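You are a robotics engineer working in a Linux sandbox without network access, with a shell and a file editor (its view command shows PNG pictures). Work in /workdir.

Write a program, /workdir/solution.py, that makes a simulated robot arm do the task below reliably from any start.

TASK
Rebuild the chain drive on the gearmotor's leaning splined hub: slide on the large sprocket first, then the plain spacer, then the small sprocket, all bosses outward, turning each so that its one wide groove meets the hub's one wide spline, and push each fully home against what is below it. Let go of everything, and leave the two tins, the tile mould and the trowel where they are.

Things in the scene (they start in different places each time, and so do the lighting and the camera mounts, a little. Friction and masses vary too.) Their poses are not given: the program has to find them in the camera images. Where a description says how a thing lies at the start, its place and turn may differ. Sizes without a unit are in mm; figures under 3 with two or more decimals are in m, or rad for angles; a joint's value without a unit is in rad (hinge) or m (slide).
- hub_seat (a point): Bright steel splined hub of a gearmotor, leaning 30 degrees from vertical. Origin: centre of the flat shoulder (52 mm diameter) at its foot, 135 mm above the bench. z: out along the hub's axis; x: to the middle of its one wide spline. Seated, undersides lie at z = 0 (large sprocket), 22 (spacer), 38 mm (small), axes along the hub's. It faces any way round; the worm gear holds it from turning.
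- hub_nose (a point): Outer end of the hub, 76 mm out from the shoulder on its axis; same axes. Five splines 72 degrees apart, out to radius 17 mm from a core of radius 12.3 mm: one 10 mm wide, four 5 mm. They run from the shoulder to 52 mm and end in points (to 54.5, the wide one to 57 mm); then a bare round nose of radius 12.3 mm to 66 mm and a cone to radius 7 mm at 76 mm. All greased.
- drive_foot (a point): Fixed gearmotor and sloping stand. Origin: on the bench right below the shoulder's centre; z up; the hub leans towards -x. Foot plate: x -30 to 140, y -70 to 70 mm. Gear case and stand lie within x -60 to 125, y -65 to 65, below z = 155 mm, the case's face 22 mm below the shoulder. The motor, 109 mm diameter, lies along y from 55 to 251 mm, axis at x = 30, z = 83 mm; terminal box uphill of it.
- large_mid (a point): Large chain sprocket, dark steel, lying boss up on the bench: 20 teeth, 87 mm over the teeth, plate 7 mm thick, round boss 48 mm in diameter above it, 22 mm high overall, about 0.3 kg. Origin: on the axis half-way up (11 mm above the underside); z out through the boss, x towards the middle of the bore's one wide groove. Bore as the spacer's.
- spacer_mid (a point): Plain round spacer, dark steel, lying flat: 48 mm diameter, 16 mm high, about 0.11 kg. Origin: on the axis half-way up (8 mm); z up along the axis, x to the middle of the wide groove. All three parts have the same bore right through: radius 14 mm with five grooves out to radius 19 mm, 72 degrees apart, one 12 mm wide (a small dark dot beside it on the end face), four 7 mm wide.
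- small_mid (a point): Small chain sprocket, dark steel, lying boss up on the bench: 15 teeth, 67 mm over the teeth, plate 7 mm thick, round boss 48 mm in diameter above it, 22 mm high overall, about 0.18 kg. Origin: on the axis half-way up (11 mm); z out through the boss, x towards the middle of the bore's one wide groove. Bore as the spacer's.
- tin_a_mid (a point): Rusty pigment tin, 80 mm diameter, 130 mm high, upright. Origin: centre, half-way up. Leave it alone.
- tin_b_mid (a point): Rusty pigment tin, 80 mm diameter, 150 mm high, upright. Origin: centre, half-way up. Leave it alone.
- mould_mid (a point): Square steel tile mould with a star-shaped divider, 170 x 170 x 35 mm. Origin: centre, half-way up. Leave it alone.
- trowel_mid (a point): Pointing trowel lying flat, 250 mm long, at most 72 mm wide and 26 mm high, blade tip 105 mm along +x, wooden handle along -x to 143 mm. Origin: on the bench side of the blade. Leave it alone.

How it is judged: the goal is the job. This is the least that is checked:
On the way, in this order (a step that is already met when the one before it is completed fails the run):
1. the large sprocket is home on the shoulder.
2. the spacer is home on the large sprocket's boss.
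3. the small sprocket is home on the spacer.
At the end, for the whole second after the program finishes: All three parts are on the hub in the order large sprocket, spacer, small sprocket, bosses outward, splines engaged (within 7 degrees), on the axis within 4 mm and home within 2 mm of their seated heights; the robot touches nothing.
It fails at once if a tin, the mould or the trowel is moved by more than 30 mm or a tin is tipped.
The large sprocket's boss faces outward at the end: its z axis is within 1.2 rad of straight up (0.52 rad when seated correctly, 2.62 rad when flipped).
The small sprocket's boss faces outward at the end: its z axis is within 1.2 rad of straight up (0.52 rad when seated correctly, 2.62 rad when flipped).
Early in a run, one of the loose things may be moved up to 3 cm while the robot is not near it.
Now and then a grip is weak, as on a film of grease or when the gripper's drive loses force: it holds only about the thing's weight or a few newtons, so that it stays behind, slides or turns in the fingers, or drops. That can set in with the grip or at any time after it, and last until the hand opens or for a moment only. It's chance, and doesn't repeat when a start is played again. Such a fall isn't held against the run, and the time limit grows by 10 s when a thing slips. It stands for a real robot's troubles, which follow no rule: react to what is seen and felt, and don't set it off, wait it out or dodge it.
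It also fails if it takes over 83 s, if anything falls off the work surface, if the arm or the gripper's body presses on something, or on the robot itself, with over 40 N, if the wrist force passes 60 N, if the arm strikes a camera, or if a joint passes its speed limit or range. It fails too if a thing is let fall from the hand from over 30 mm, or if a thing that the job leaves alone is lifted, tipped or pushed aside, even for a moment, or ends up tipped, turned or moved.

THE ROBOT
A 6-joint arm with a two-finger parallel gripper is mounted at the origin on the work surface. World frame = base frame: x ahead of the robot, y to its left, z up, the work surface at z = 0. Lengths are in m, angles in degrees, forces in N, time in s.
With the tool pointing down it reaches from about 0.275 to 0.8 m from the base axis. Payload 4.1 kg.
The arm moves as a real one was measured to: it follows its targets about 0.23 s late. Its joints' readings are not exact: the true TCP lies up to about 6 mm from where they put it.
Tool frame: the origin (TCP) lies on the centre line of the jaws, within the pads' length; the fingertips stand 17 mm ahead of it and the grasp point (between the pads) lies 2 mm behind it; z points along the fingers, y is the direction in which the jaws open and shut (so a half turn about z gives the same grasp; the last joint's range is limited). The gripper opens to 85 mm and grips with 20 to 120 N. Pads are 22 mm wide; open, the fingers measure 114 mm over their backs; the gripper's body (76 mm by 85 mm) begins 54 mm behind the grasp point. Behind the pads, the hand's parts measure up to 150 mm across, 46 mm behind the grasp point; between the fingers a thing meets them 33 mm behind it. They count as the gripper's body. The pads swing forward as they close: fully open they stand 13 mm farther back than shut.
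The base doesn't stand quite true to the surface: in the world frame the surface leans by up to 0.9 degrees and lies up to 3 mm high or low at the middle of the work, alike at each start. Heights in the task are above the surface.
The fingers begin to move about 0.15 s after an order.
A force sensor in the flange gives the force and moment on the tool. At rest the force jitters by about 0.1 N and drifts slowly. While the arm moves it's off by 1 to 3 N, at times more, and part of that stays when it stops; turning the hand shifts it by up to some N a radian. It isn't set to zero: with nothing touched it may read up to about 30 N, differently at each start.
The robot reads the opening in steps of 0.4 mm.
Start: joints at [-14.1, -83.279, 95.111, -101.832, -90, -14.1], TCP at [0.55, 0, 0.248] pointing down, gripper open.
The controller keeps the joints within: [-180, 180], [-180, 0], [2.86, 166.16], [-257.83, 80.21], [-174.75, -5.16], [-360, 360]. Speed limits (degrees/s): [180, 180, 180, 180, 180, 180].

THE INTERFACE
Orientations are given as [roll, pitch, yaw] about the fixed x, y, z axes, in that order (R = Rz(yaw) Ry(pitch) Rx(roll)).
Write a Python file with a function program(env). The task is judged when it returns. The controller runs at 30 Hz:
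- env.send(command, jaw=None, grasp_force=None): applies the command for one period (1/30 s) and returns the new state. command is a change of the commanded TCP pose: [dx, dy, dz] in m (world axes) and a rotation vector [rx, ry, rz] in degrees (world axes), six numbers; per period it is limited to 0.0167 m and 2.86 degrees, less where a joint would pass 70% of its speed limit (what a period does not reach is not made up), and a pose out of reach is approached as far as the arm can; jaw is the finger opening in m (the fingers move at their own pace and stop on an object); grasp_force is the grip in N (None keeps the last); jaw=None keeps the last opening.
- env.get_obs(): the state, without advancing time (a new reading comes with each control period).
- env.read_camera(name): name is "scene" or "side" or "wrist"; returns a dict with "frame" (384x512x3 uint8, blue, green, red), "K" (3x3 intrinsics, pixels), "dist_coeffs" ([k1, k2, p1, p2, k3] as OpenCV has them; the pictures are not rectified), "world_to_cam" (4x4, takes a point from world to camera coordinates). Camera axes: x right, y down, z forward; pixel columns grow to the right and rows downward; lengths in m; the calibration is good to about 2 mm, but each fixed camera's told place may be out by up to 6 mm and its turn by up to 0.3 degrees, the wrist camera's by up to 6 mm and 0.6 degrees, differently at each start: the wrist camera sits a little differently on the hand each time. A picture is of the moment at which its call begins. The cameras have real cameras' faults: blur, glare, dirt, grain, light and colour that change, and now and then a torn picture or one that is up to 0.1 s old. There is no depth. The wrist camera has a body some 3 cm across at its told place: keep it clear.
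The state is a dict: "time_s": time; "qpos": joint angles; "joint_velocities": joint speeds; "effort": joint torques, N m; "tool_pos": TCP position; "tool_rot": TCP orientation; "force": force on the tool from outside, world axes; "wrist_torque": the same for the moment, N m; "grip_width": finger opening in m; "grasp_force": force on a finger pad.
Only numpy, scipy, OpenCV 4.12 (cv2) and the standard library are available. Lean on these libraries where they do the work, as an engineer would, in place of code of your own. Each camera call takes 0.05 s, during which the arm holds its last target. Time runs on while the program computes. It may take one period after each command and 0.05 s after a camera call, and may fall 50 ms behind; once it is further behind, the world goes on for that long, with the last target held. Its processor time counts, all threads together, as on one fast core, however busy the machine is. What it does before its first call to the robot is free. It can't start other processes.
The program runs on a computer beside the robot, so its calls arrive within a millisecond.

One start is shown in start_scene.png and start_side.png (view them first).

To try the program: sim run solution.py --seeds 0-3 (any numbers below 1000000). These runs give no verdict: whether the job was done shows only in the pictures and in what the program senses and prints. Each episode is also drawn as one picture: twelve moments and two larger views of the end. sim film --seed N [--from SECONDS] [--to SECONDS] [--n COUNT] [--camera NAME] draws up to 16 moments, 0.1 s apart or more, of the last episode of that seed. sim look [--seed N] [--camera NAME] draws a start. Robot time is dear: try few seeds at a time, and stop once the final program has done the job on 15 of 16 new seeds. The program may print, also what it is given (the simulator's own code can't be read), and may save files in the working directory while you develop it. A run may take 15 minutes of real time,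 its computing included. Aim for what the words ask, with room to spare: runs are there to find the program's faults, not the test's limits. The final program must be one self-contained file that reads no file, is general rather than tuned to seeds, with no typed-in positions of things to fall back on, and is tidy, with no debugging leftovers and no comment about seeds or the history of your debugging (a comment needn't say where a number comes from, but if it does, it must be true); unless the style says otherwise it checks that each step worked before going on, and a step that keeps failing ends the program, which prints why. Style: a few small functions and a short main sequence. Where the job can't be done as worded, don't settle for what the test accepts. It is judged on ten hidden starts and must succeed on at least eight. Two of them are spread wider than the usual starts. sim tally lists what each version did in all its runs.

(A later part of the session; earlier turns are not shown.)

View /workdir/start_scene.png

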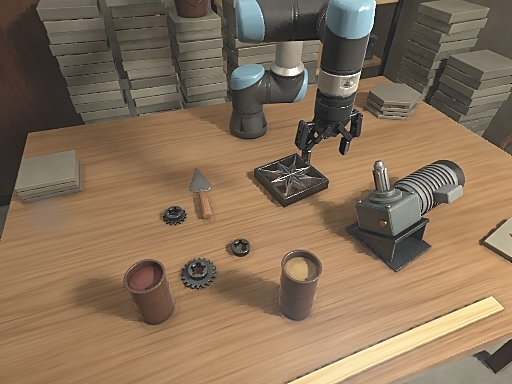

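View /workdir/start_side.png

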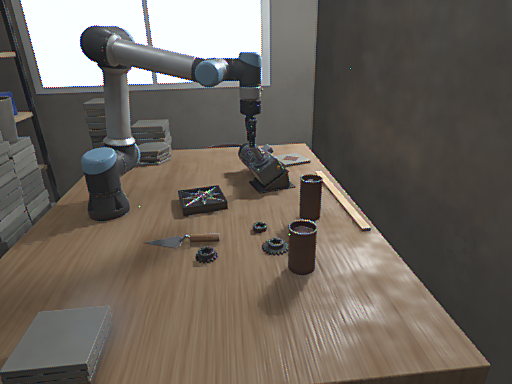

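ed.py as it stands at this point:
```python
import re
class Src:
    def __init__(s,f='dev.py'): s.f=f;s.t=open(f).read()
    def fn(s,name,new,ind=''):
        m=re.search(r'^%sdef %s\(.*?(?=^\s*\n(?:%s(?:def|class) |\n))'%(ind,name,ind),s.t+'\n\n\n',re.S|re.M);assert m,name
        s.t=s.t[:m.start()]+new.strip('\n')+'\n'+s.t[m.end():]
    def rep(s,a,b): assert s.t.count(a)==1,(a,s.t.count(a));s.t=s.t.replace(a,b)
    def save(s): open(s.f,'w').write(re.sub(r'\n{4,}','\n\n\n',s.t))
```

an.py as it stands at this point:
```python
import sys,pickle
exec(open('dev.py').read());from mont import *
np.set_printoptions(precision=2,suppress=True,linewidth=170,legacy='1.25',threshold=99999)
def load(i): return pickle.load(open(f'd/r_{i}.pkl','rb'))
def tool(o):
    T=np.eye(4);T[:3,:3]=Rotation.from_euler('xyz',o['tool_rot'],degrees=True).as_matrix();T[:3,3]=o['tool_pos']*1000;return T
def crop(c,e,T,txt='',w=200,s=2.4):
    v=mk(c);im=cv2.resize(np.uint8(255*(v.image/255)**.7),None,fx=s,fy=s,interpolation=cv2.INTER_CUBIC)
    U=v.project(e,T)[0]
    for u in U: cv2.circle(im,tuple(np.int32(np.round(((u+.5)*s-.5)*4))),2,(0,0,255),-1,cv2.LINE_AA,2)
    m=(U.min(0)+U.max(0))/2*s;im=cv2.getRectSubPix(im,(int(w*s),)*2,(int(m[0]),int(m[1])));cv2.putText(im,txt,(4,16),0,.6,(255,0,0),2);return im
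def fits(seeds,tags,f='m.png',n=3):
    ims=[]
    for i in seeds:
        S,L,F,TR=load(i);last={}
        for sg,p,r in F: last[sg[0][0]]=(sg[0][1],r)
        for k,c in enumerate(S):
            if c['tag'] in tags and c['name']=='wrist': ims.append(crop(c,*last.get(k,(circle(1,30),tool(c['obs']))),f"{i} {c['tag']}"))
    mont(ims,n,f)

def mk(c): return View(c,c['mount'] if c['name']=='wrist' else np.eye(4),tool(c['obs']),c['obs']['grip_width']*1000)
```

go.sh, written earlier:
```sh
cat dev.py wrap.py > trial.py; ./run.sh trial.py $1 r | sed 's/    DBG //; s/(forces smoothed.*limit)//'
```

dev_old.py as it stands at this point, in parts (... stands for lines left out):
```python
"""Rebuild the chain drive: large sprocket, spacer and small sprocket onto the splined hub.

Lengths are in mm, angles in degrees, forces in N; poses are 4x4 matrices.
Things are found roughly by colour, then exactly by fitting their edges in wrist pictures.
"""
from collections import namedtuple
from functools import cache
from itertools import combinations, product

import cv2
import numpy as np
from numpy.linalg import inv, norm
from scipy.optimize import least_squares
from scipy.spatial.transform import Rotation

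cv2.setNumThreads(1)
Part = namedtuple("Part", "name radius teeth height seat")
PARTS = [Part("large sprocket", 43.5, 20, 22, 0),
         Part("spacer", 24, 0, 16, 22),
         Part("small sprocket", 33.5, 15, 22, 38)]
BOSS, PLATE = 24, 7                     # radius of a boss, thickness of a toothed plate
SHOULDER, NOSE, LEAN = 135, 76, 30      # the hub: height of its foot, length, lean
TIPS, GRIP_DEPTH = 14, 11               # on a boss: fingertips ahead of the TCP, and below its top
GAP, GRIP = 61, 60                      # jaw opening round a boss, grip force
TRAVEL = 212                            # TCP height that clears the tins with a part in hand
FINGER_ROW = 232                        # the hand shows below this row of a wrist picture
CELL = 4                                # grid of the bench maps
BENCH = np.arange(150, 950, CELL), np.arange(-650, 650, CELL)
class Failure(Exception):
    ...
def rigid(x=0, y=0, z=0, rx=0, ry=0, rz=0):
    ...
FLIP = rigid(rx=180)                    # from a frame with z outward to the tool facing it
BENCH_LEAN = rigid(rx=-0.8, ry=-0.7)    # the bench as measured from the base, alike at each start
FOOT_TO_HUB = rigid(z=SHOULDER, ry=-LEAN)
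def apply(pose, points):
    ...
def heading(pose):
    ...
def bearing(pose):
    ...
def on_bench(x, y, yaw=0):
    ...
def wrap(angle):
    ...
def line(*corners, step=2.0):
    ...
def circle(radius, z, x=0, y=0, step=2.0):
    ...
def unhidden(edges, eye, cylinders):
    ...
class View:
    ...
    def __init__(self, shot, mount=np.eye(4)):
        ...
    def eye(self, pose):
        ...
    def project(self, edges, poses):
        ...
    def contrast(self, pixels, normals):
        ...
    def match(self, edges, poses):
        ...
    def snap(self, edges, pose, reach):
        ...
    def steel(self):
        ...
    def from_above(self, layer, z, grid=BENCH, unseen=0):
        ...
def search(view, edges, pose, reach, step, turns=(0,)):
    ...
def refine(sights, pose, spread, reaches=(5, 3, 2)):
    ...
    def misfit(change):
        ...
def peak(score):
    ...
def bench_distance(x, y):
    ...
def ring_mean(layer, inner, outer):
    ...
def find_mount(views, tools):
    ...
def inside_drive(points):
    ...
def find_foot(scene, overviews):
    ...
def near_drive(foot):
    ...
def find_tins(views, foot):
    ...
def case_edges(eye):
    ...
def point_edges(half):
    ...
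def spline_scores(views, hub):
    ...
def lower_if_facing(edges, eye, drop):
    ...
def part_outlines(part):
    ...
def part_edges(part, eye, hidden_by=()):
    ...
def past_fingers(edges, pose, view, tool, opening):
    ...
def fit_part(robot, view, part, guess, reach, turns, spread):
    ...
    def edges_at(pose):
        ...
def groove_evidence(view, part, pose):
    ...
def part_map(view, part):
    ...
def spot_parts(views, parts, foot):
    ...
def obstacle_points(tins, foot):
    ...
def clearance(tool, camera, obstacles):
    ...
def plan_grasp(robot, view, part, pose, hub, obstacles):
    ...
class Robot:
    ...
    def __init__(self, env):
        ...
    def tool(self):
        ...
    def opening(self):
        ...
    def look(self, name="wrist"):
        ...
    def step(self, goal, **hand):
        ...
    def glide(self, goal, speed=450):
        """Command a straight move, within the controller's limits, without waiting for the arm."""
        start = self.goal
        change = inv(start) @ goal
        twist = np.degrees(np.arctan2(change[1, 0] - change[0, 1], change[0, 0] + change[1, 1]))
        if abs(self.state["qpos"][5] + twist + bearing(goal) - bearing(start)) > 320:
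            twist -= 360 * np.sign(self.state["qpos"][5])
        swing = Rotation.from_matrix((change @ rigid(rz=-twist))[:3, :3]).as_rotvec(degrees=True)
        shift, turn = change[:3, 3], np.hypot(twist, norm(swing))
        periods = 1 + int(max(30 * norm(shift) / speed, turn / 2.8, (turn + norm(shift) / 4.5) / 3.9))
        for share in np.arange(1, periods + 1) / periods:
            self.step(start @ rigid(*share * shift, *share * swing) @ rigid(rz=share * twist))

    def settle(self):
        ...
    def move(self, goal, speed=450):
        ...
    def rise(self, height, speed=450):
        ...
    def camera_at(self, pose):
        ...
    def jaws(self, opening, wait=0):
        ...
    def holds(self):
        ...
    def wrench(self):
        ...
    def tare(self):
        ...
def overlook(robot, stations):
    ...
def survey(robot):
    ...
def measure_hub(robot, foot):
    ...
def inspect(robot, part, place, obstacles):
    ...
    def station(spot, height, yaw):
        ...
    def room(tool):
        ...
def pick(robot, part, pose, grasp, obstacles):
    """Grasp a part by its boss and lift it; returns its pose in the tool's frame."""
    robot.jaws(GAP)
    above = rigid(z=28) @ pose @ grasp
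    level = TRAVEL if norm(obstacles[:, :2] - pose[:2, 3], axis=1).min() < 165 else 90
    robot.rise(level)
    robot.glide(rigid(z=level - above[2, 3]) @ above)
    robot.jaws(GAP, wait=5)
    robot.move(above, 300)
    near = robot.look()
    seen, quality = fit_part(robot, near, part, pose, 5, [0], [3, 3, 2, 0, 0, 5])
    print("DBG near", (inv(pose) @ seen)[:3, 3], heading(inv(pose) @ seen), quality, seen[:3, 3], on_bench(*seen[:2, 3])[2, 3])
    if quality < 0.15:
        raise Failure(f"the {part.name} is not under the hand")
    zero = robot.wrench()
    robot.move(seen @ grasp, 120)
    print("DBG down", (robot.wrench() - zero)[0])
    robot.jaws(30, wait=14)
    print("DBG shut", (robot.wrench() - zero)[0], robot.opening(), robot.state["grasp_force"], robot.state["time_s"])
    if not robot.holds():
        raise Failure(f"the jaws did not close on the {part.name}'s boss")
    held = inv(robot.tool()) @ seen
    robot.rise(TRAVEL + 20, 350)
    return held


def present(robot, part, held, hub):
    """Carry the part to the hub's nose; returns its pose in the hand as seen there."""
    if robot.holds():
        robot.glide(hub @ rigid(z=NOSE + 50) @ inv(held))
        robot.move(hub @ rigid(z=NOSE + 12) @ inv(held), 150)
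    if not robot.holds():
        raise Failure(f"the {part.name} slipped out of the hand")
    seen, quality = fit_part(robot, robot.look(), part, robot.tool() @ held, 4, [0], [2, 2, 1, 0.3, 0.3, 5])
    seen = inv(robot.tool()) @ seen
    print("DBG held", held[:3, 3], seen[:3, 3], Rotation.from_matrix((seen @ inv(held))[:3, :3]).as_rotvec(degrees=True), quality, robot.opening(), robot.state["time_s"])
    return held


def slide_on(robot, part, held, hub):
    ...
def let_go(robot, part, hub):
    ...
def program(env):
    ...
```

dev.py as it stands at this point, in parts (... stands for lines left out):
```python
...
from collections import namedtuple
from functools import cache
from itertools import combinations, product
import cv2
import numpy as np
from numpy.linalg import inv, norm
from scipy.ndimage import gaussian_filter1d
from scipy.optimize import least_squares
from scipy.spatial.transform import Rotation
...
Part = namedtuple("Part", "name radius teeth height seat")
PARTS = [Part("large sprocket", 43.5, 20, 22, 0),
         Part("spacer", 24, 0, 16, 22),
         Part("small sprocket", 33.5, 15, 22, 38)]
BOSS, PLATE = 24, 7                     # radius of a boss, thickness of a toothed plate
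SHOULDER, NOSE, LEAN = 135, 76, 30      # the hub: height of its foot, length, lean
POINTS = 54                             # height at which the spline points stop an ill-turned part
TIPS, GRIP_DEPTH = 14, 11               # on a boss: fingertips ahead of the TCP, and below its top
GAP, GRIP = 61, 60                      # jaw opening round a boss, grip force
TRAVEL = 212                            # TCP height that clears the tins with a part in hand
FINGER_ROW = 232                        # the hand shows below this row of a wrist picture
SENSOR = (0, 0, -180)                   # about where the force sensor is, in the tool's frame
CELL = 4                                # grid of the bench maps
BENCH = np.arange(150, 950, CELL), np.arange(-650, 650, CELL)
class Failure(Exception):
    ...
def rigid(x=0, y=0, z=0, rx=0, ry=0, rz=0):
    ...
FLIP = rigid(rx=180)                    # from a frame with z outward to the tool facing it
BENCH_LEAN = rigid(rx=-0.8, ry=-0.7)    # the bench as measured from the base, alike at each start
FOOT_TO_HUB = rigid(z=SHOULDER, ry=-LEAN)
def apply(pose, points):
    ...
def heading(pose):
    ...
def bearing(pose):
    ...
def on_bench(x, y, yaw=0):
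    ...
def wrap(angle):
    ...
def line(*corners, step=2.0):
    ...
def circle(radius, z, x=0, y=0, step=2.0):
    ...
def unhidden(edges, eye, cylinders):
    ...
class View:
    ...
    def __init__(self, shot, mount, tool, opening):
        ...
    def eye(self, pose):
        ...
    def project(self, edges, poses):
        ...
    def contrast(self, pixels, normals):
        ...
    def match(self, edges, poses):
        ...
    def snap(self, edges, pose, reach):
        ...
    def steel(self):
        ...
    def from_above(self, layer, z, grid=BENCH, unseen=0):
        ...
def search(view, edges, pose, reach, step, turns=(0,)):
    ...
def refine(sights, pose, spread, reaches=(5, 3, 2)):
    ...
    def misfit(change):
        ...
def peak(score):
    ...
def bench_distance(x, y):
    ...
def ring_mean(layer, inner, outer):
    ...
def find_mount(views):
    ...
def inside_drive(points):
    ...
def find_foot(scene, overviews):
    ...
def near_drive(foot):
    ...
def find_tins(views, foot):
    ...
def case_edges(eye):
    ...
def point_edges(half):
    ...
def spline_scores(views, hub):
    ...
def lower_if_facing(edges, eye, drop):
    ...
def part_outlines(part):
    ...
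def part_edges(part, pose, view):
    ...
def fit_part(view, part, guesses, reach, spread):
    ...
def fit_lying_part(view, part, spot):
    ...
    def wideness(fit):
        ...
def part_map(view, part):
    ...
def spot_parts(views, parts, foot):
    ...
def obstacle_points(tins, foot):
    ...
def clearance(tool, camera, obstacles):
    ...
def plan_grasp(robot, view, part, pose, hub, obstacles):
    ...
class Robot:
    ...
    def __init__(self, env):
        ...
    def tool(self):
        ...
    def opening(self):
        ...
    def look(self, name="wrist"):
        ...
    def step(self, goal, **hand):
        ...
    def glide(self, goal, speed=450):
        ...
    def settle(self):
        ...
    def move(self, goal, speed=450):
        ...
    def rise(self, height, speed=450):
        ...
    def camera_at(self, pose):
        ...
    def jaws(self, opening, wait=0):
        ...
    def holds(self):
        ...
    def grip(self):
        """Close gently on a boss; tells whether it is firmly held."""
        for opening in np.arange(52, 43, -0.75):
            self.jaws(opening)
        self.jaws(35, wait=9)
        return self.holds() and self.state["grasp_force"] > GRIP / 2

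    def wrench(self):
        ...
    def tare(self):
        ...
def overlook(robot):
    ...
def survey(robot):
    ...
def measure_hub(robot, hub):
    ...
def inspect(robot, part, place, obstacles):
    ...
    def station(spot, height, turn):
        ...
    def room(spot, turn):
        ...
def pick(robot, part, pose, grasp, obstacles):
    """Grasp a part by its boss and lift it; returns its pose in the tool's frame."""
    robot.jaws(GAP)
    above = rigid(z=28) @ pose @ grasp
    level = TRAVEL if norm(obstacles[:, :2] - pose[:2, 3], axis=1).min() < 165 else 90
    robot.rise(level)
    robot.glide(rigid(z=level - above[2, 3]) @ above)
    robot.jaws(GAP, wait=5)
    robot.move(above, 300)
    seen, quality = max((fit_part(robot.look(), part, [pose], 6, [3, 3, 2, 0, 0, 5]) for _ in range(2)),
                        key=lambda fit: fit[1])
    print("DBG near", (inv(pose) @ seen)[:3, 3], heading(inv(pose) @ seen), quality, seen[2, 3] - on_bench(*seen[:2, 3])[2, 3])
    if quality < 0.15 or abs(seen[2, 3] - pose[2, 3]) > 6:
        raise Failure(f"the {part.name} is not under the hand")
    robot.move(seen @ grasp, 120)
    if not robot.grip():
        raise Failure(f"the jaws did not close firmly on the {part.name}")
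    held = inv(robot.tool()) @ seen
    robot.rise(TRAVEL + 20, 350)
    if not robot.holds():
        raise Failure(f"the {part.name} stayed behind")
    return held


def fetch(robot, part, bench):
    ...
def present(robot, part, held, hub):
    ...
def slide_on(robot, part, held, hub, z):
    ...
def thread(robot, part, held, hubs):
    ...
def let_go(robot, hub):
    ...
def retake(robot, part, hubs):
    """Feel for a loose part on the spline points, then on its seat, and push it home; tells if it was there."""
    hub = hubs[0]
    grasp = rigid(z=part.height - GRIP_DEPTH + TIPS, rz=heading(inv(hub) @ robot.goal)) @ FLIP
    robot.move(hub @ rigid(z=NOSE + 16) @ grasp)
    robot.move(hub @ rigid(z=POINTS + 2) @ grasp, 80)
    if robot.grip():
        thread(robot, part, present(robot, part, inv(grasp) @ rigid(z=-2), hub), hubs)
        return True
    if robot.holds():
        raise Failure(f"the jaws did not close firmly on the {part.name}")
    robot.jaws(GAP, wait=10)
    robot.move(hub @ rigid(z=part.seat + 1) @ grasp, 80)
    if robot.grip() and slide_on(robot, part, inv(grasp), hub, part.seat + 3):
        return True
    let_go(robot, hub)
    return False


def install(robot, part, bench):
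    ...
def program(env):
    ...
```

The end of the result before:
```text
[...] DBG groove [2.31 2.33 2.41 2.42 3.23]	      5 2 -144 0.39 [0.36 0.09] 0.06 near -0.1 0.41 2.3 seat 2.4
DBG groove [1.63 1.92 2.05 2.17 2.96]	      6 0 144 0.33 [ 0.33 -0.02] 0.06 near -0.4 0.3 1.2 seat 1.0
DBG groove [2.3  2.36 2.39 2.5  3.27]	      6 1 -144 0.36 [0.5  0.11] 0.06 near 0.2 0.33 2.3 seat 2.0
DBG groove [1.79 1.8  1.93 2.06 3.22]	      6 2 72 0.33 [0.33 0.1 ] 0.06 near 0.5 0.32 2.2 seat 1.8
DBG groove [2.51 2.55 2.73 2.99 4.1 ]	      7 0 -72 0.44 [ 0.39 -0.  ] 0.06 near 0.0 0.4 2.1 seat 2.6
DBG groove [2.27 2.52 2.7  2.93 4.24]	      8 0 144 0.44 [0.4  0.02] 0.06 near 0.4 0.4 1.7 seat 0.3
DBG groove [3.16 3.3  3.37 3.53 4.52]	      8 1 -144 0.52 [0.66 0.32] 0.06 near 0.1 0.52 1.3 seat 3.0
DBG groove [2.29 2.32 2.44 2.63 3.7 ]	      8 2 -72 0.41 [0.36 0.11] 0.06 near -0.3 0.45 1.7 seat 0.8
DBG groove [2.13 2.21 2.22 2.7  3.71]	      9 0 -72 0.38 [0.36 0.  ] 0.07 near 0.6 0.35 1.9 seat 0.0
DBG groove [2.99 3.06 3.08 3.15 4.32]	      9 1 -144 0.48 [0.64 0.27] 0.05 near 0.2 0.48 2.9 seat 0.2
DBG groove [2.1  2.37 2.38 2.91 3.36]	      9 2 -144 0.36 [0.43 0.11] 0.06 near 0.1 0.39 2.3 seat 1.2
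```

```bash
cd /workdir; python3 - <<'E'
from ed import *
s=Src()
s.rep('from itertools import combinations, product\n','from itertools import combinations, product\nfrom types import SimpleNamespace\n')
s.rep('''        if abs(self.state["qpos"][5] + twist + bearing(goal) - bearing(start)) > 320:
            twist -= 360 * np.sign(self.state["qpos"][5])
''','''        wrist = self.state["qpos"][5] + twist + bearing(goal) - bearing(start)
        if abs(wrist) > 310 and abs(twist) > 25:    # the last joint would near its limit
            twist -= 360 * np.sign(wrist)
''')
s.rep('tells whether it is firmly held','tells whether there is one between the pads')
s.rep('''        return self.holds() and self.state["grasp_force"] > GRIP / 2
''','''        if self.holds() and self.state["grasp_force"] < GRIP / 2:
            raise Failure("the grip is too weak")
        return self.holds()
''')
s.rep('''    if robot.holds():
        raise Failure(f"the jaws did not close firmly on the {part.name}")
''','')
s.rep('did not close firmly on','did not close on')
s.rep('''    if robot.grip() and slide_on(robot, part, inv(grasp), hub, part.seat + 3):
        return True
    let_go(robot, hub)
    return False
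''','''    if not robot.grip():
        let_go(robot, hub)
        return False
    if not slide_on(robot, part, inv(grasp) @ rigid(z=-1), hub, part.seat + 4):
        raise Failure(f"the {part.name} stopped short of its seat")
    return True
''')
s.save()
E
./go.sh 10-17 | grep -v "^mount\|^tins\|drawn\|^spots\|printed\|is home"
```

```text
seed 10: ran (55.17 s, 0.28 s of it while the program computed)
  peaks : {'wrist_N': 21.66, 'joint_speed': 0.62}
hub [657.11  59.28 140.4 ] 3.14 [4, 148, 292, 76, 220] [94.69 67.31 62.67 62.25 56.57] 77.64 8.27
groove [2.34 2.68 2.76 2.78 4.38]
inspect large sprocket [0.74 0.1  0.32] [ 415.92 -350.86    5.91] 0.48 40 11.6
grasp (100, 0, -47, 62, 0.02674205)
near [-0.09 -0.97 -0.76] 0.48 0.45 -0.4
held [ 1.64  0.36 -1.77] -0.64 0.32 [ 2.48  0.64 -3.35] 0.31 45.82 17.88
slid 1.46 [-0.01  0.    0.11] 11.64 8 45.82 22.7
groove [3.48 3.69 3.85 3.89 4.69]
inspect spacer [0.08 0.86 0.33] [ 469.04 -193.28    4.88] 0.56 40 26.62
grasp (100, 0, -4, 90, 0.1077311)
near [ 0.88 -0.18  0.17] -0.5 0.51 1.05
held [ 0.56  0.31 -0.35] 2.83 0.39 [-1.09  0.53  1.58] 0.43 45.42 32.43
slid 1.41 [-0.85  0.04  2.8 ] 14.21 8 45.42 36.98
groove [2.22 2.26 2.35 2.93 4.63]
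inspect small sprocket [0.21 0.33 0.75] [ 533.68 -268.85    6.03] 0.45 40 41.2
grasp (25, 0, 47, -113, 0.05056457)
near [ 0.86 -0.38  1.95] -0.03 0.45 2.15
held [-0.04  0.41  0.04] 0.27 0.33 [-1.23  0.3   1.81] 0.33 45.42 48.45
slid 1.68 [-0.14 -1.07  0.37] 9.96 8 45.42 52.3
seed 11: ran (61.09 s, 0.34 s of it while the program computed)
  peaks : {'wrist_N': 16.45, 'joint_speed': 0.59}
hub [582.58 111.71 139.43] -0.82 [234, 90, 18, 306, 162] [59.58 42.37 40.26 37.35 35.78] 45.49 8.44
groove [2.46 2.53 2.57 2.68 4.06]
inspect large sprocket [0.73 0.13 0.32] [ 467.25 -234.82    5.74] 0.44 40 11.64
grasp (42, 0, -4, -76, 0.042549856)
near [ 1.1  -0.14  0.99] 0.13 0.38 2.18
held [ 0.46  0.5  -0.03] -0.97 0.34 [ 0.81  0.81 -0.57] 0.35 45.42 18.48
slid 1.58 [2.35 0.06 0.65] 12.52 8 45.42 23.62
groove [2.99 3.18 3.45 3.47 5.04]
inspect spacer [0.05 0.86 0.34] [ 535.75 -151.19    6.57] 0.53 40 27.84
grasp (100, 0, 74, -179, 0.054853506)
near [ 0.2   1.37 -1.82] 0.23 0.59 0.52
held [ 0.02  0.88 -1.56] -1.19 0.5 [ 0.66  1.07 -2.59] 0.49 45.82 36.09
slid 0.99 [ 2.31 -1.26  0.26] 11.62 8 45.82 41.01
groove [2.1  2.33 2.71 2.72 3.56]
inspect small sprocket [0.21 0.3  0.74] [ 526.63 -469.53    8.72] 0.4 40 46.16
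grasp (30, 0, -131, -13, 0.037844114)
near [-0.72  2.91  1.9 ] -0.18 0.36 2.07
held [ 0.83  0.11 -0.09] 0.63 0.3 [ 1.16  0.36 -0.73] 0.3 45.42 54.24
slid 0.73 [0.13 0.   1.08] 8.8 8 45.42 58.19
seed 12: ran (57.29 s, 0.34 s of it while the program computed)
  peaks : {'wrist_N': 15.37, 'joint_speed': 0.59}
hub [592.32 190.8  138.57] 2.77 [306, 18, 162, 90, 234] [77.91 48.35 47.82 41.47 39.56] 55.24 8.44
groove [2.27 2.29 2.5  2.64 3.91]
inspect large sprocket [0.65 0.1  0.38] [ 414.96 -315.85    5.17] 0.4 40 11.91
grasp (100, 0, 14, 21, 0.014960202)
near [-0.79  1.49  1.79] -0.06 0.37 1.91
held [-0.33  0.96 -1.03] -0.06 0.25 [ 0.31  1.18 -2.22] 0.25 45.42 17.76
slid 1.9 [-0.01  0.07 -0.08] 11.95 8 45.42 22.48
groove [2.66 2.66 2.81 2.88 3.81]
inspect spacer [0.1  0.76 0.3 ] [ 689.73 -216.29   10.22] 0.41 25.0 26.86
grasp (7, 14, -113, -129, 0.0623354)
near [-0.11  1.38  0.34] 0.77 0.35 3.55
held [0.01 0.25 0.03] -0.16 0.5 [-0.27  0.07  0.89] 0.52 45.42 35.33
slid 1.63 [-2.16  0.74 -0.  ] 9.4 8 45.42 39.91
groove [2.05 2.12 2.21 2.43 3.78]
inspect small sprocket [0.19 0.46 0.66] [ 464.88 -149.58    3.21] 0.39 40 44.29
grasp (100, 0, 46, -61, 0.029414412)
near [-0.74 -0.79  1.58] 0.27 0.41 1.46
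held [ 0.5   0.33 -0.04] 0.66 0.41 [ 0.19 -0.01  0.58] 0.43 45.42 50.38
slid 0.4 [-1.31  0.11  1.03] 12.75 8 45.42 54.42
seed 13: ran (57.04 s, 0.33 s of it while the program computed)
  peaks : {'wrist_N': 20.76, 'joint_speed': 0.59}
hub [648.94 175.67 140.48] 7.01 [210, 354, 138, 66, 282] [87.15 60.84 60.4  56.89 54.03] 60.84 8.38
groove [2.13 2.32 2.58 2.67 4.47]
inspect large sprocket [0.74 0.1  0.34] [ 490.05 -112.65    4.72] 0.43 40 11.44
grasp (100, 0, 2, 73, 0.029583756)
near [-0.37  0.02  0.63] -0.13 0.39 2.23
held [ 0.62  0.8  -0.31] 0.05 0.34 [0.23 0.76 0.77] 0.36 45.42 17.16
slid 1.43 [-0.   -1.04  0.  ] 13.11 8 45.42 21.94
groove [3.3  3.53 3.56 3.69 5.53]
inspect spacer [0.07 0.86 0.35] [ 684.59 -203.61   10.73] 0.58 40 26.46
grasp (22, 0, -136, 54, 0.07650832)
near [ 3.36  1.52 -0.75] 0.71 0.53 3.2
held [-0.13 -0.08  0.12] -0.95 0.46 [-0.67 -0.01  0.94] 0.48 45.42 34.54
slid 0.68 [ 2.49  0.33 -0.38] 14.3 8 45.42 39.12
groove [2.38 2.44 2.51 2.75 3.72]
inspect small sprocket [0.19 0.33 0.73] [ 426.4  -363.8     6.59] 0.43 40 43.77
grasp (100, 0, -3, -76, 0.09372969)
near [ 0.14 -0.41  0.69] -0.08 0.43 1.43
held [ 0.1   0.28 -0.02] -0.28 0.5 [ 0.84  0.62 -0.91] 0.49 45.42 49.96
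slid 0.28 [ 2.44 -0.1  -0.22] 15.37 8 45.42 54.17
seed 14: ran (56.57 s, 0.35 s of it while the program computed)
  peaks : {'wrist_N': 20.88, 'joint_speed': 0.52}
hub [645.57  86.   139.86] 27.18 [50, 122, 338, 266, 194] [75.72 34.32 31.52 29.73 27.9 ] 38.32 8.42
groove [2.06 2.08 2.18 2.46 3.78]
inspect large sprocket [0.8  0.14 0.32] [ 404.4  -425.19    6.88] 0.39 40 11.88
grasp (100, 0, -2, -19, 0.048095707)
near [ 0.23 -0.59  1.63] 0.11 0.36 2.07
held [0.64 0.74 0.02] -0.49 0.3 [-2.45 -0.15  5.12] 0.29 45.42 17.65
slid 1.53 [-0.38  0.03  0.08] 12.32 8 45.42 22.4
groove [2.66 2.82 2.93 3.15 4.51]
inspect spacer [0.07 0.89 0.36] [ 684.78 -203.98    9.4 ] 0.48 40 26.52
grasp (23, 7, -169, -11, 0.08700152)
near [-0.42  2.77  0.39] 0.57 0.46 3.02
held [-0.29  0.01  0.96] 0.17 0.46 [-1.52 -0.7   3.1 ] 0.47 45.42 34.5
slid 0.32 [-0.23  2.45  0.6 ] 14.62 8 45.42 39.15
groove [1.94 1.96 2.06 2.25 3.2 ]
inspect small sprocket [0.24 0.44 0.76] [ 542.51 -170.7     5.05] 0.36 40 43.17
grasp (100, 0, 15, -171, 0.02303)
near [-0.76  0.16 -0.35] 0.48 0.41 0.12
held [ 1.2  -0.43 -0.04] -0.82 0.26 [ 2.14  0.42 -0.68] 0.27 45.42 49.85
slid 1.34 [0.   1.21 1.86] 12.3 8 45.42 53.63
seed 15: ran (56.55 s, 0.3 s of it while the program computed)
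  peaks : {'wrist_N': 16.13, 'joint_speed': 0.57}
hub [632.31 167.16 138.5 ] -1.81 [26, 314, 170, 98, 242] [71.13 36.84 35.03 30.74 28.63] 45.88 8.38
groove [2.52 2.52 2.57 2.68 3.74]
inspect large sprocket [0.83 0.12 0.31] [ 468.3  -271.96    5.62] 0.43 40 11.75
grasp (100, 0, 6, -177, 0.015209236)
near [-1.8  -0.56  2.23] 0.18 0.41 2.76
held [0.34 1.16 0.02] -0.42 0.43 [ 0.57  1.08 -0.12] 0.43 45.03 19.53
slid 2.82 [-0.46  1.43 -0.51] 14.11 8 45.03 24.38
groove [3.42 3.48 3.68 3.73 4.66]
inspect spacer [0.08 0.85 0.37] [ 610.22 -195.25    7.64] 0.53 40 29.23
grasp (26, 0, -72, 86, 0.097273424)
near [-0.87  0.16 -0.76] -0.25 0.49 1.14
held [ 1.52  0.16 -2.78] -0.76 0.35 [ 1.34  0.06 -2.69] 0.36 45.42 36.78
slid 2.98 [-0.01  0.   -0.03] 8.47 8 45.42 40.8
groove [1.92 2.04 2.28 2.28 3.9 ]
inspect small sprocket [0.22 0.35 0.79] [516.7 -73.9   3.6] 0.39 40 44.72
grasp (100, 0, 3, -34, 0.038038835)
near [ 1.45 -0.22  2.06] 0.08 0.43 2.75
held [ 0.75  0.66 -0.16] -0.37 0.23 [-2.37 -0.23  4.04] 0.19 45.42 50.07
slid 2.51 [ 0.    0.   -0.01] 8.8 8 45.42 53.68
seed 16: ran (58.88 s, 0.33 s of it while the program computed)
  peaks : {'wrist_N': 23.88, 'joint_speed': 0.59}
hub [622.1   98.97 140.06] 10.12 [42, 114, 330, 258, 186] [84.43 46.97 43.79 42.56 39.02] 48.65 8.32
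groove [2.19 2.27 2.28 2.33 2.8 ]
inspect large sprocket [0.79 0.21 0.37] [ 532.59 -127.74    4.97] 0.35 40 11.26
grasp (100, 0, 2, 163, 0.03308705)
near [-0.02  0.69  1.7 ] -0.2 0.38 2.82
held [ 0.42  0.87 -0.02] 0.91 0.38 [0.07 0.49 0.75] 0.4 45.42 17.82
slid 1.8 [-1.4   3.17  0.88] 16.74 8 45.42 22.88
groove [2.67 2.9  2.96 3.21 4.18]
inspect spacer [0.05 0.95 0.35] [ 415.36 -252.38    4.14] 0.46 40 27.32
grasp (100, 0, -35, -169, 0.076370105)
near [-1.11  1.14  1.88] -0.67 0.49 1.85
held [-0.4   0.71 -0.03] -0.92 0.41 [-1.31  1.1   1.6 ] 0.42 45.42 34.31
slid 1.5 [-2.73  0.55  0.25] 13.62 8 45.42 39.12
groove [1.86 1.92 1.93 2.02 2.96]
inspect small sprocket [0.24 0.31 0.84] [ 528.41 -491.44    9.01] 0.31 40 44.04
grasp (25, 0, -95, 21, 0.032191295)
near [-2.29  0.39  3.01] -0.25 0.33 3.14
held [0.9  0.18 0.09] -0.87 0.39 [0.42 0.11 0.86] 0.4 45.42 51.66
slid 1.43 [-3.01  0.25  0.28] 14.47 8 45.42 55.98
seed 17: ran (68.08 s, 0.28 s of it while the program computed)
  peaks : {'wrist_N': 17.96, 'joint_speed': 0.59}
hub [646.46  49.28 140.64] 10.24 [259, 43, 331, 187, 115] [101.47  66.3   63.54  62.95  61.15] 70.65 8.29
groove [2.41 2.52 2.6  2.64 3.96]
inspect large sprocket [0.62 0.14 0.38] [ 336.11 -415.94    6.05] 0.43 40 11.76
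grasp (100, 0, -3, -49, 0.047400292)
near [-0.62  0.18  0.1 ] 0.7 0.42 0.67
held [ 1.17  0.83 -1.44] -0.54 0.46 [ 1.8   1.14 -2.5 ] 0.47 45.42 17.68
slid 1.66 [ 0.   -0.39  0.16] 13.94 8 45.42 22.43
groove [2.49 2.92 2.99 3.06 4.49]
inspect spacer [0.05 0.76 0.28] [ 443.07 -138.87    6.96] 0.47 40 26.61
grasp (100, 0, -51, -139, 0.053993404)
near [-0.99  0.09 -0.95] -0.07 0.58 3.1
held [ 0.82  0.59 -0.07] -0.17 0.4 [ 1.07  0.7  -0.51] 0.4 45.42 33.23
slid 2.6 [-1.04 -2.76 -0.02] 13.04 8 45.42 37.81
groove [0.39 0.51 0.63 0.73 0.88]
inspect small sprocket [0.19 0.29 0.47] [ 292.88 -244.44    2.02] 0.08 40 42.06
    Mishap: the small sprocket does not lie flat with its boss up.
groove [-0.11  0.3   0.45  0.65  0.83]
inspect small sprocket [0.18 0.29 0.46] [ 290.19 -244.57    2.86] 0.05 40 50.36
    Mishap: the small sprocket does not lie flat with its boss up.
groove [0.12 0.31 0.47 0.49 0.54]
inspect small sprocket [0.18 0.29 0.47] [ 290.45 -245.51    2.91] 0.06 40 57.79
    Mishap: the small sprocket does not lie flat with its boss up.
groove [0.16 0.29 0.34 0.37 0.71]
inspect small sprocket [0.18 0.29 0.49] [ 290.63 -244.56    2.57] 0.04 40 65.22
    Mishap: the small sprocket does not lie flat with its boss up.
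    Stopped: the small sprocket could not be fitted in four attempts.
8 run
```

```bash
cd /workdir; sed -n '/^seed 17: /,$p' last.log | grep spots; grep drawn last.log | tail -1; python3 -c "
from an import *
S=load(17)[0];W=[c for c in S if c['tag']=='inspect']
mont([c['frame'] for c in [S[1],S[2],S[3],W[4],W[5],[c for c in S if c['tag']=='overlook'][2]]],3)"; sim film --seed 12 --from 28.5 --to 33 --n 6 --camera side
```

View /workdir/m.png

```text
    DBG spots [ 334.   -426.      0.39  426.   -154.      0.84  294.   -254.      0.46]
    DBG spots [ 294.   -254.      0.47]
    DBG spots [ 294.   -254.      0.47]
    DBG spots [ 294.   -254.      0.46]
seed 17 drawn, picture: /workdir/pics/film_43_17.png
picture: /workdir/pics/part_0_12.png
```

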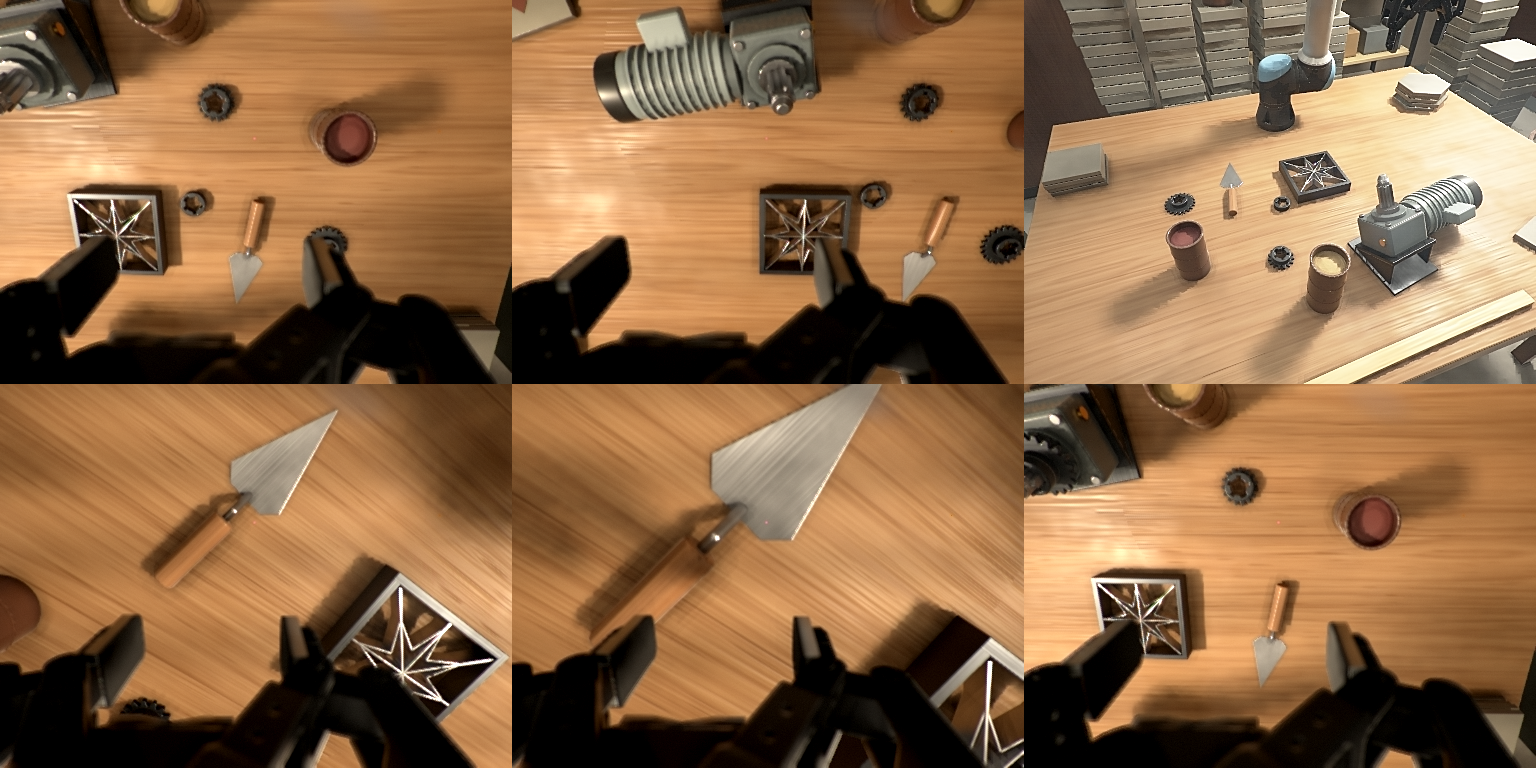

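```bash
cd /workdir; cat > t5.py <<'E'
from an import *
import an,time
def mksteel(c,hi,lo):
    def steel(self):
        blue,_,red=cv2.split(self.image);w=(red-blue)/(red+blue+c)
        return (np.clip((hi-w/np.percentile(w[::6,::6],70))/(hi-lo),0,1)*np.clip((250-red)/30,.3,1)).astype(np.float32)
    return steel
D={}
for i in range(1,18):
    S=load(i)[0];S[1]['mount']=S[2]['mount']=S[5]['mount'];D[i]=[mk(S[k]) for k in(1,2,3)]
S,m,*_=pickle.load(open('d/cl_0.pkl','rb'))
for c in S:c['mount']=m
D[0]=[mk(S[k]) for k in(1,4,2)]
for par in [(20,.8,.4),(120,.75,.4)]:
  View.steel=mksteel(*par);print(par)
  for i,V in D.items():
    foot=find_foot(V[2],V[:2]);out=[];t=time.process_time()
    for part in PARTS:
        maps=np.array([part_map(v,part) for v in V]);score=maps.max(0)*~near_drive(foot);o=[]
        for _ in range(5):
            x,y,val=peak(score);score[bench_distance(x,y)<45]=0;q=[]
            for v in V:
                g=on_bench(x,y);e=part_edges(part,g,v)[::2]
                q.append(v.match(e,search(v,e,g,6,2,range(0,72,6)))[0] if len(e)>30 else 0)
            o.append((x,y,val,max(q)))
        o.sort(key=lambda r:-r[2]-2*r[3]);out.append('%4d %4d %.2f %.2f'%o[0]+' (%4d %4d %.2f %.2f)'%o[1])
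    print(i,foot[:2,3],round(heading(foot)),' | '.join(out),round(time.process_time()-t,2))
E
python3 t5.py
```

View /workdir/pics/part_0_12.png

```text
(20, 0.8, 0.4)
1 [618. 190.] 28  550 -134 0.94 0.20 ( 150 -650 0.28 0.11) |  526 -422 0.91 0.32 ( 690 -198 0.47 0.27) |  686 -190 0.89 0.23 ( 546 -126 0.37 0.22) 0.28
2 [602.  78.] 4  534 -398 0.72 0.19 ( 150 -618 0.32 0.11) |  662 -150 0.92 0.35 ( 406 -270 0.38 0.30) |  414 -286 0.70 0.27 ( 530 -390 0.34 0.20) 0.29
3 [586.  66.] 20  502 -286 0.79 0.23 ( 150 -650 0.24 0.15) |  530  -86 0.91 0.42 ( 542 -174 0.58 0.34) |  546 -174 0.77 0.21 ( 502 -290 0.47 0.23) 0.29
4 [662. 118.] 4  606 -282 0.75 0.27 ( 286 -418 0.33 0.07) |  534 -450 0.86 0.41 ( 574  -66 0.54 0.43) |  574  -62 0.78 0.25 ( 614 -290 0.45 0.21) 0.28
5 [642. 170.] 4  590 -254 0.59 0.20 ( 366  150 0.23 0.15) |  382 -250 0.93 0.44 ( 462 -182 0.59 0.36) |  470 -186 0.58 0.22 ( 594 -262 0.47 0.17) 0.28
6 [622.  86.] 12  542 -278 0.83 0.20 ( 150 -650 0.21 0.13) |  442 -506 0.87 0.33 ( 550  -54 0.47 0.37) |  554  -50 0.79 0.25 ( 542 -282 0.36 0.19) 0.31
7 [626. 182.] 4  282 -330 0.72 0.17 ( 622 -426 0.31 0.03) |  594 -286 0.93 0.40 ( 474 -186 0.36 0.35) |  482 -182 0.81 0.24 ( 590 -294 0.40 0.18) 0.31
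8 [614. 190.] 28  634 -158 0.83 0.22 ( 306  -22 0.29 0.11) |  454 -246 0.95 0.45 ( 622 -150 0.41 0.37) |  478 -362 0.81 0.23 ( 630 -154 0.42 0.19) 0.28
9 [642.  74.] 20  554 -234 0.71 0.17 ( 494  418 0.24 0.14) |  674 -190 0.88 0.41 ( 386 -290 0.41 0.33) |  398 -298 0.71 0.23 ( 666 -186 0.39 0.16) 0.29
10 [662.  66.] 4  418 -354 0.80 0.21 ( 150 -506 0.36 0.09) |  470 -198 0.95 0.43 ( 534 -278 0.52 0.32) |  538 -270 0.76 0.21 ( 418 -358 0.46 0.22) 0.29
11 [578. 110.] -4  466 -242 0.77 0.22 ( 150 -282 0.42 0.10) |  530 -154 0.91 0.45 ( 530 -486 0.49 0.32) |  530 -478 0.75 0.20 ( 470 -250 0.43 0.17) 0.31
12 [602. 190.] 4  414 -314 0.65 0.17 ( 398  130 0.25 0.13) |  670 -226 0.85 0.32 ( 462 -146 0.63 0.32) |  462 -150 0.67 0.23 ( 410 -318 0.48 0.17) 0.28
13 [646. 178.] 4  494 -118 0.77 0.19 ( 150 -642 0.28 0.12) |  686 -206 0.93 0.46 ( 410 -350 0.52 0.39) |  430 -374 0.78 0.25 ( 482 -118 0.41 0.17) 0.29
14 [646.  94.] 28  406 -426 0.74 0.14 ( 150 -286 0.44 0.05) |  686 -206 0.86 0.40 ( 558 -182 0.57 0.29) |  558 -178 0.72 0.22 ( 402 -430 0.42 0.17) 0.29
15 [630. 170.] -4  466 -270 0.90 0.19 ( 506  -62 0.24 0.10) |  606 -202 0.94 0.45 ( 510  -78 0.45 0.35) |  514  -70 0.86 0.24 ( 614 -194 0.42 0.21) 0.3
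16 [630.  98.] 12  534 -130 0.79 0.14 ( 338 -314 0.31 0.07) |  414 -258 0.95 0.40 ( 526 -506 0.46 0.20) |  530 -498 0.82 0.15 ( 358 -310 0.47 0.10) 0.28
17 [650.  54.] 12  334 -426 0.39 0.14 ( 150 -314 0.28 0.12) |  442 -134 0.86 0.38 ( 614 -206 0.68 0.37) |  618 -202 0.65 0.26 ( 334 -422 0.45 0.19) 0.28
0 [642.  70.] 4  454 -146 0.55 0.23 ( 150 -314 0.29 0.06) |  502 -262 0.92 0.48 ( 526 -446 0.53 0.40) |  530 -442 0.77 0.22 ( 466 -138 0.48 0.24) 0.28
(120, 0.75, 0.4)
1 [614. 190.] 28  550 -134 0.88 0.20 ( 426   14 0.23 0.13) |  526 -422 0.83 0.32 ( 150 -346 0.45 0.09) |  690 -190 0.81 0.23 ( 522 -418 0.42 0.15) 0.29
2 [590.  82.] -4  534 -398 0.72 0.19 ( 150 -614 0.33 0.08) |  662 -150 0.94 0.35 ( 402 -270 0.31 0.30) |  414 -286 0.72 0.27 ( 530 -390 0.33 0.20) 0.27
3 [586.  62.] 20  502 -286 0.85 0.23 ( 158 -650 0.27 0.15) |  526  -86 0.94 0.42 ( 546 -182 0.52 0.31) |  546 -174 0.82 0.21 ( 506 -294 0.43 0.16) 0.27
4 [662. 114.] 4  606 -282 0.81 0.27 ( 410  102 0.24 0.09) |  534 -450 0.90 0.41 ( 574  -66 0.49 0.43) |  574  -62 0.88 0.25 ( 614 -290 0.42 0.21) 0.27
5 [642. 166.] 4  594 -258 0.77 0.20 ( 570  534 0.22 0.14) |  382 -250 0.96 0.44 ( 466 -190 0.54 0.32) |  470 -186 0.79 0.22 ( 582 -250 0.42 0.21) 0.29
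6 [626.  82.] 12  542 -278 0.80 0.20 ( 150 -650 0.30 0.13) |  442 -506 0.79 0.33 ( 546  -54 0.37 0.37) |  554  -50 0.73 0.25 ( 326   58 0.36 0.19) 0.27
7 [626. 178.] 4  282 -330 0.72 0.17 ( 522 -422 0.31 0.09) |  594 -286 0.89 0.40 ( 470 -174 0.32 0.30) |  482 -182 0.74 0.24 ( 602 -294 0.43 0.18) 0.3
8 [614. 190.] 28  634 -158 0.87 0.22 ( 150 -646 0.23 0.15) |  454 -246 0.90 0.45 ( 470 -362 0.39 0.39) |  478 -362 0.83 0.23 ( 630 -154 0.38 0.19) 0.3
9 [642.  74.] 20  558 -238 0.72 0.17 ( 490  418 0.26 0.14) |  658 -174 0.93 0.42 ( 382 -290 0.33 0.33) |  398 -298 0.71 0.23 ( 666 -186 0.41 0.16) 0.27
10 [662.  62.] 4  418 -354 0.82 0.21 ( 606  414 0.22 0.16) |  466 -194 0.97 0.43 ( 538 -278 0.51 0.35) |  538 -270 0.84 0.21 ( 418 -358 0.42 0.22) 0.29
11 [578. 106.] -4  466 -242 0.81 0.22 ( 150 -278 0.28 0.10) |  538 -162 0.94 0.47 ( 526 -486 0.47 0.32) |  530 -482 0.85 0.18 ( 530 -158 0.36 0.22) 0.29
12 [602. 186.] 4  414 -314 0.80 0.17 ( 538  546 0.22 0.16) |  670 -226 0.94 0.32 ( 458 -154 0.49 0.32) |  462 -150 0.82 0.23 ( 406 -310 0.36 0.17) 0.29
13 [646. 174.] 4  494 -118 0.82 0.19 ( 574  542 0.23 0.15) |  686 -206 0.96 0.46 ( 406 -350 0.49 0.38) |  414 -350 0.84 0.25 ( 686 -210 0.37 0.21) 0.28
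14 [646.  94.] 28  406 -426 0.78 0.14 ( 150 -286 0.42 0.05) |  678 -198 0.88 0.35 ( 558 -182 0.51 0.29) |  558 -178 0.79 0.22 ( 682 -210 0.45 0.17) 0.29
15 [630. 170.] -4  466 -270 0.90 0.19 ( 150 -642 0.23 0.14) |  606 -202 0.92 0.45 ( 506  -78 0.45 0.32) |  514  -70 0.87 0.24 ( 610 -202 0.40 0.18) 0.28
16 [630.  94.] 12  534 -130 0.85 0.14 ( 338 -314 0.30 0.07) |  414 -258 0.92 0.40 ( 330   82 0.33 0.16) |  530 -498 0.79 0.15 ( 358 -310 0.48 0.10) 0.28
17 [654.  50.] 12  334 -418 0.46 0.16 ( 150 -650 0.26 0.15) |  442 -142 0.92 0.40 ( 614 -206 0.57 0.37) |  618 -210 0.70 0.25 ( 450 -146 0.31 0.20) 0.27
0 [642.  70.] 4  466 -130 0.56 0.21 ( 150 -314 0.28 0.06) |  502 -262 0.94 0.48 ( 526 -446 0.52 0.40) |  530 -442 0.78 0.22 ( 466 -138 0.49 0.24) 0.28
```

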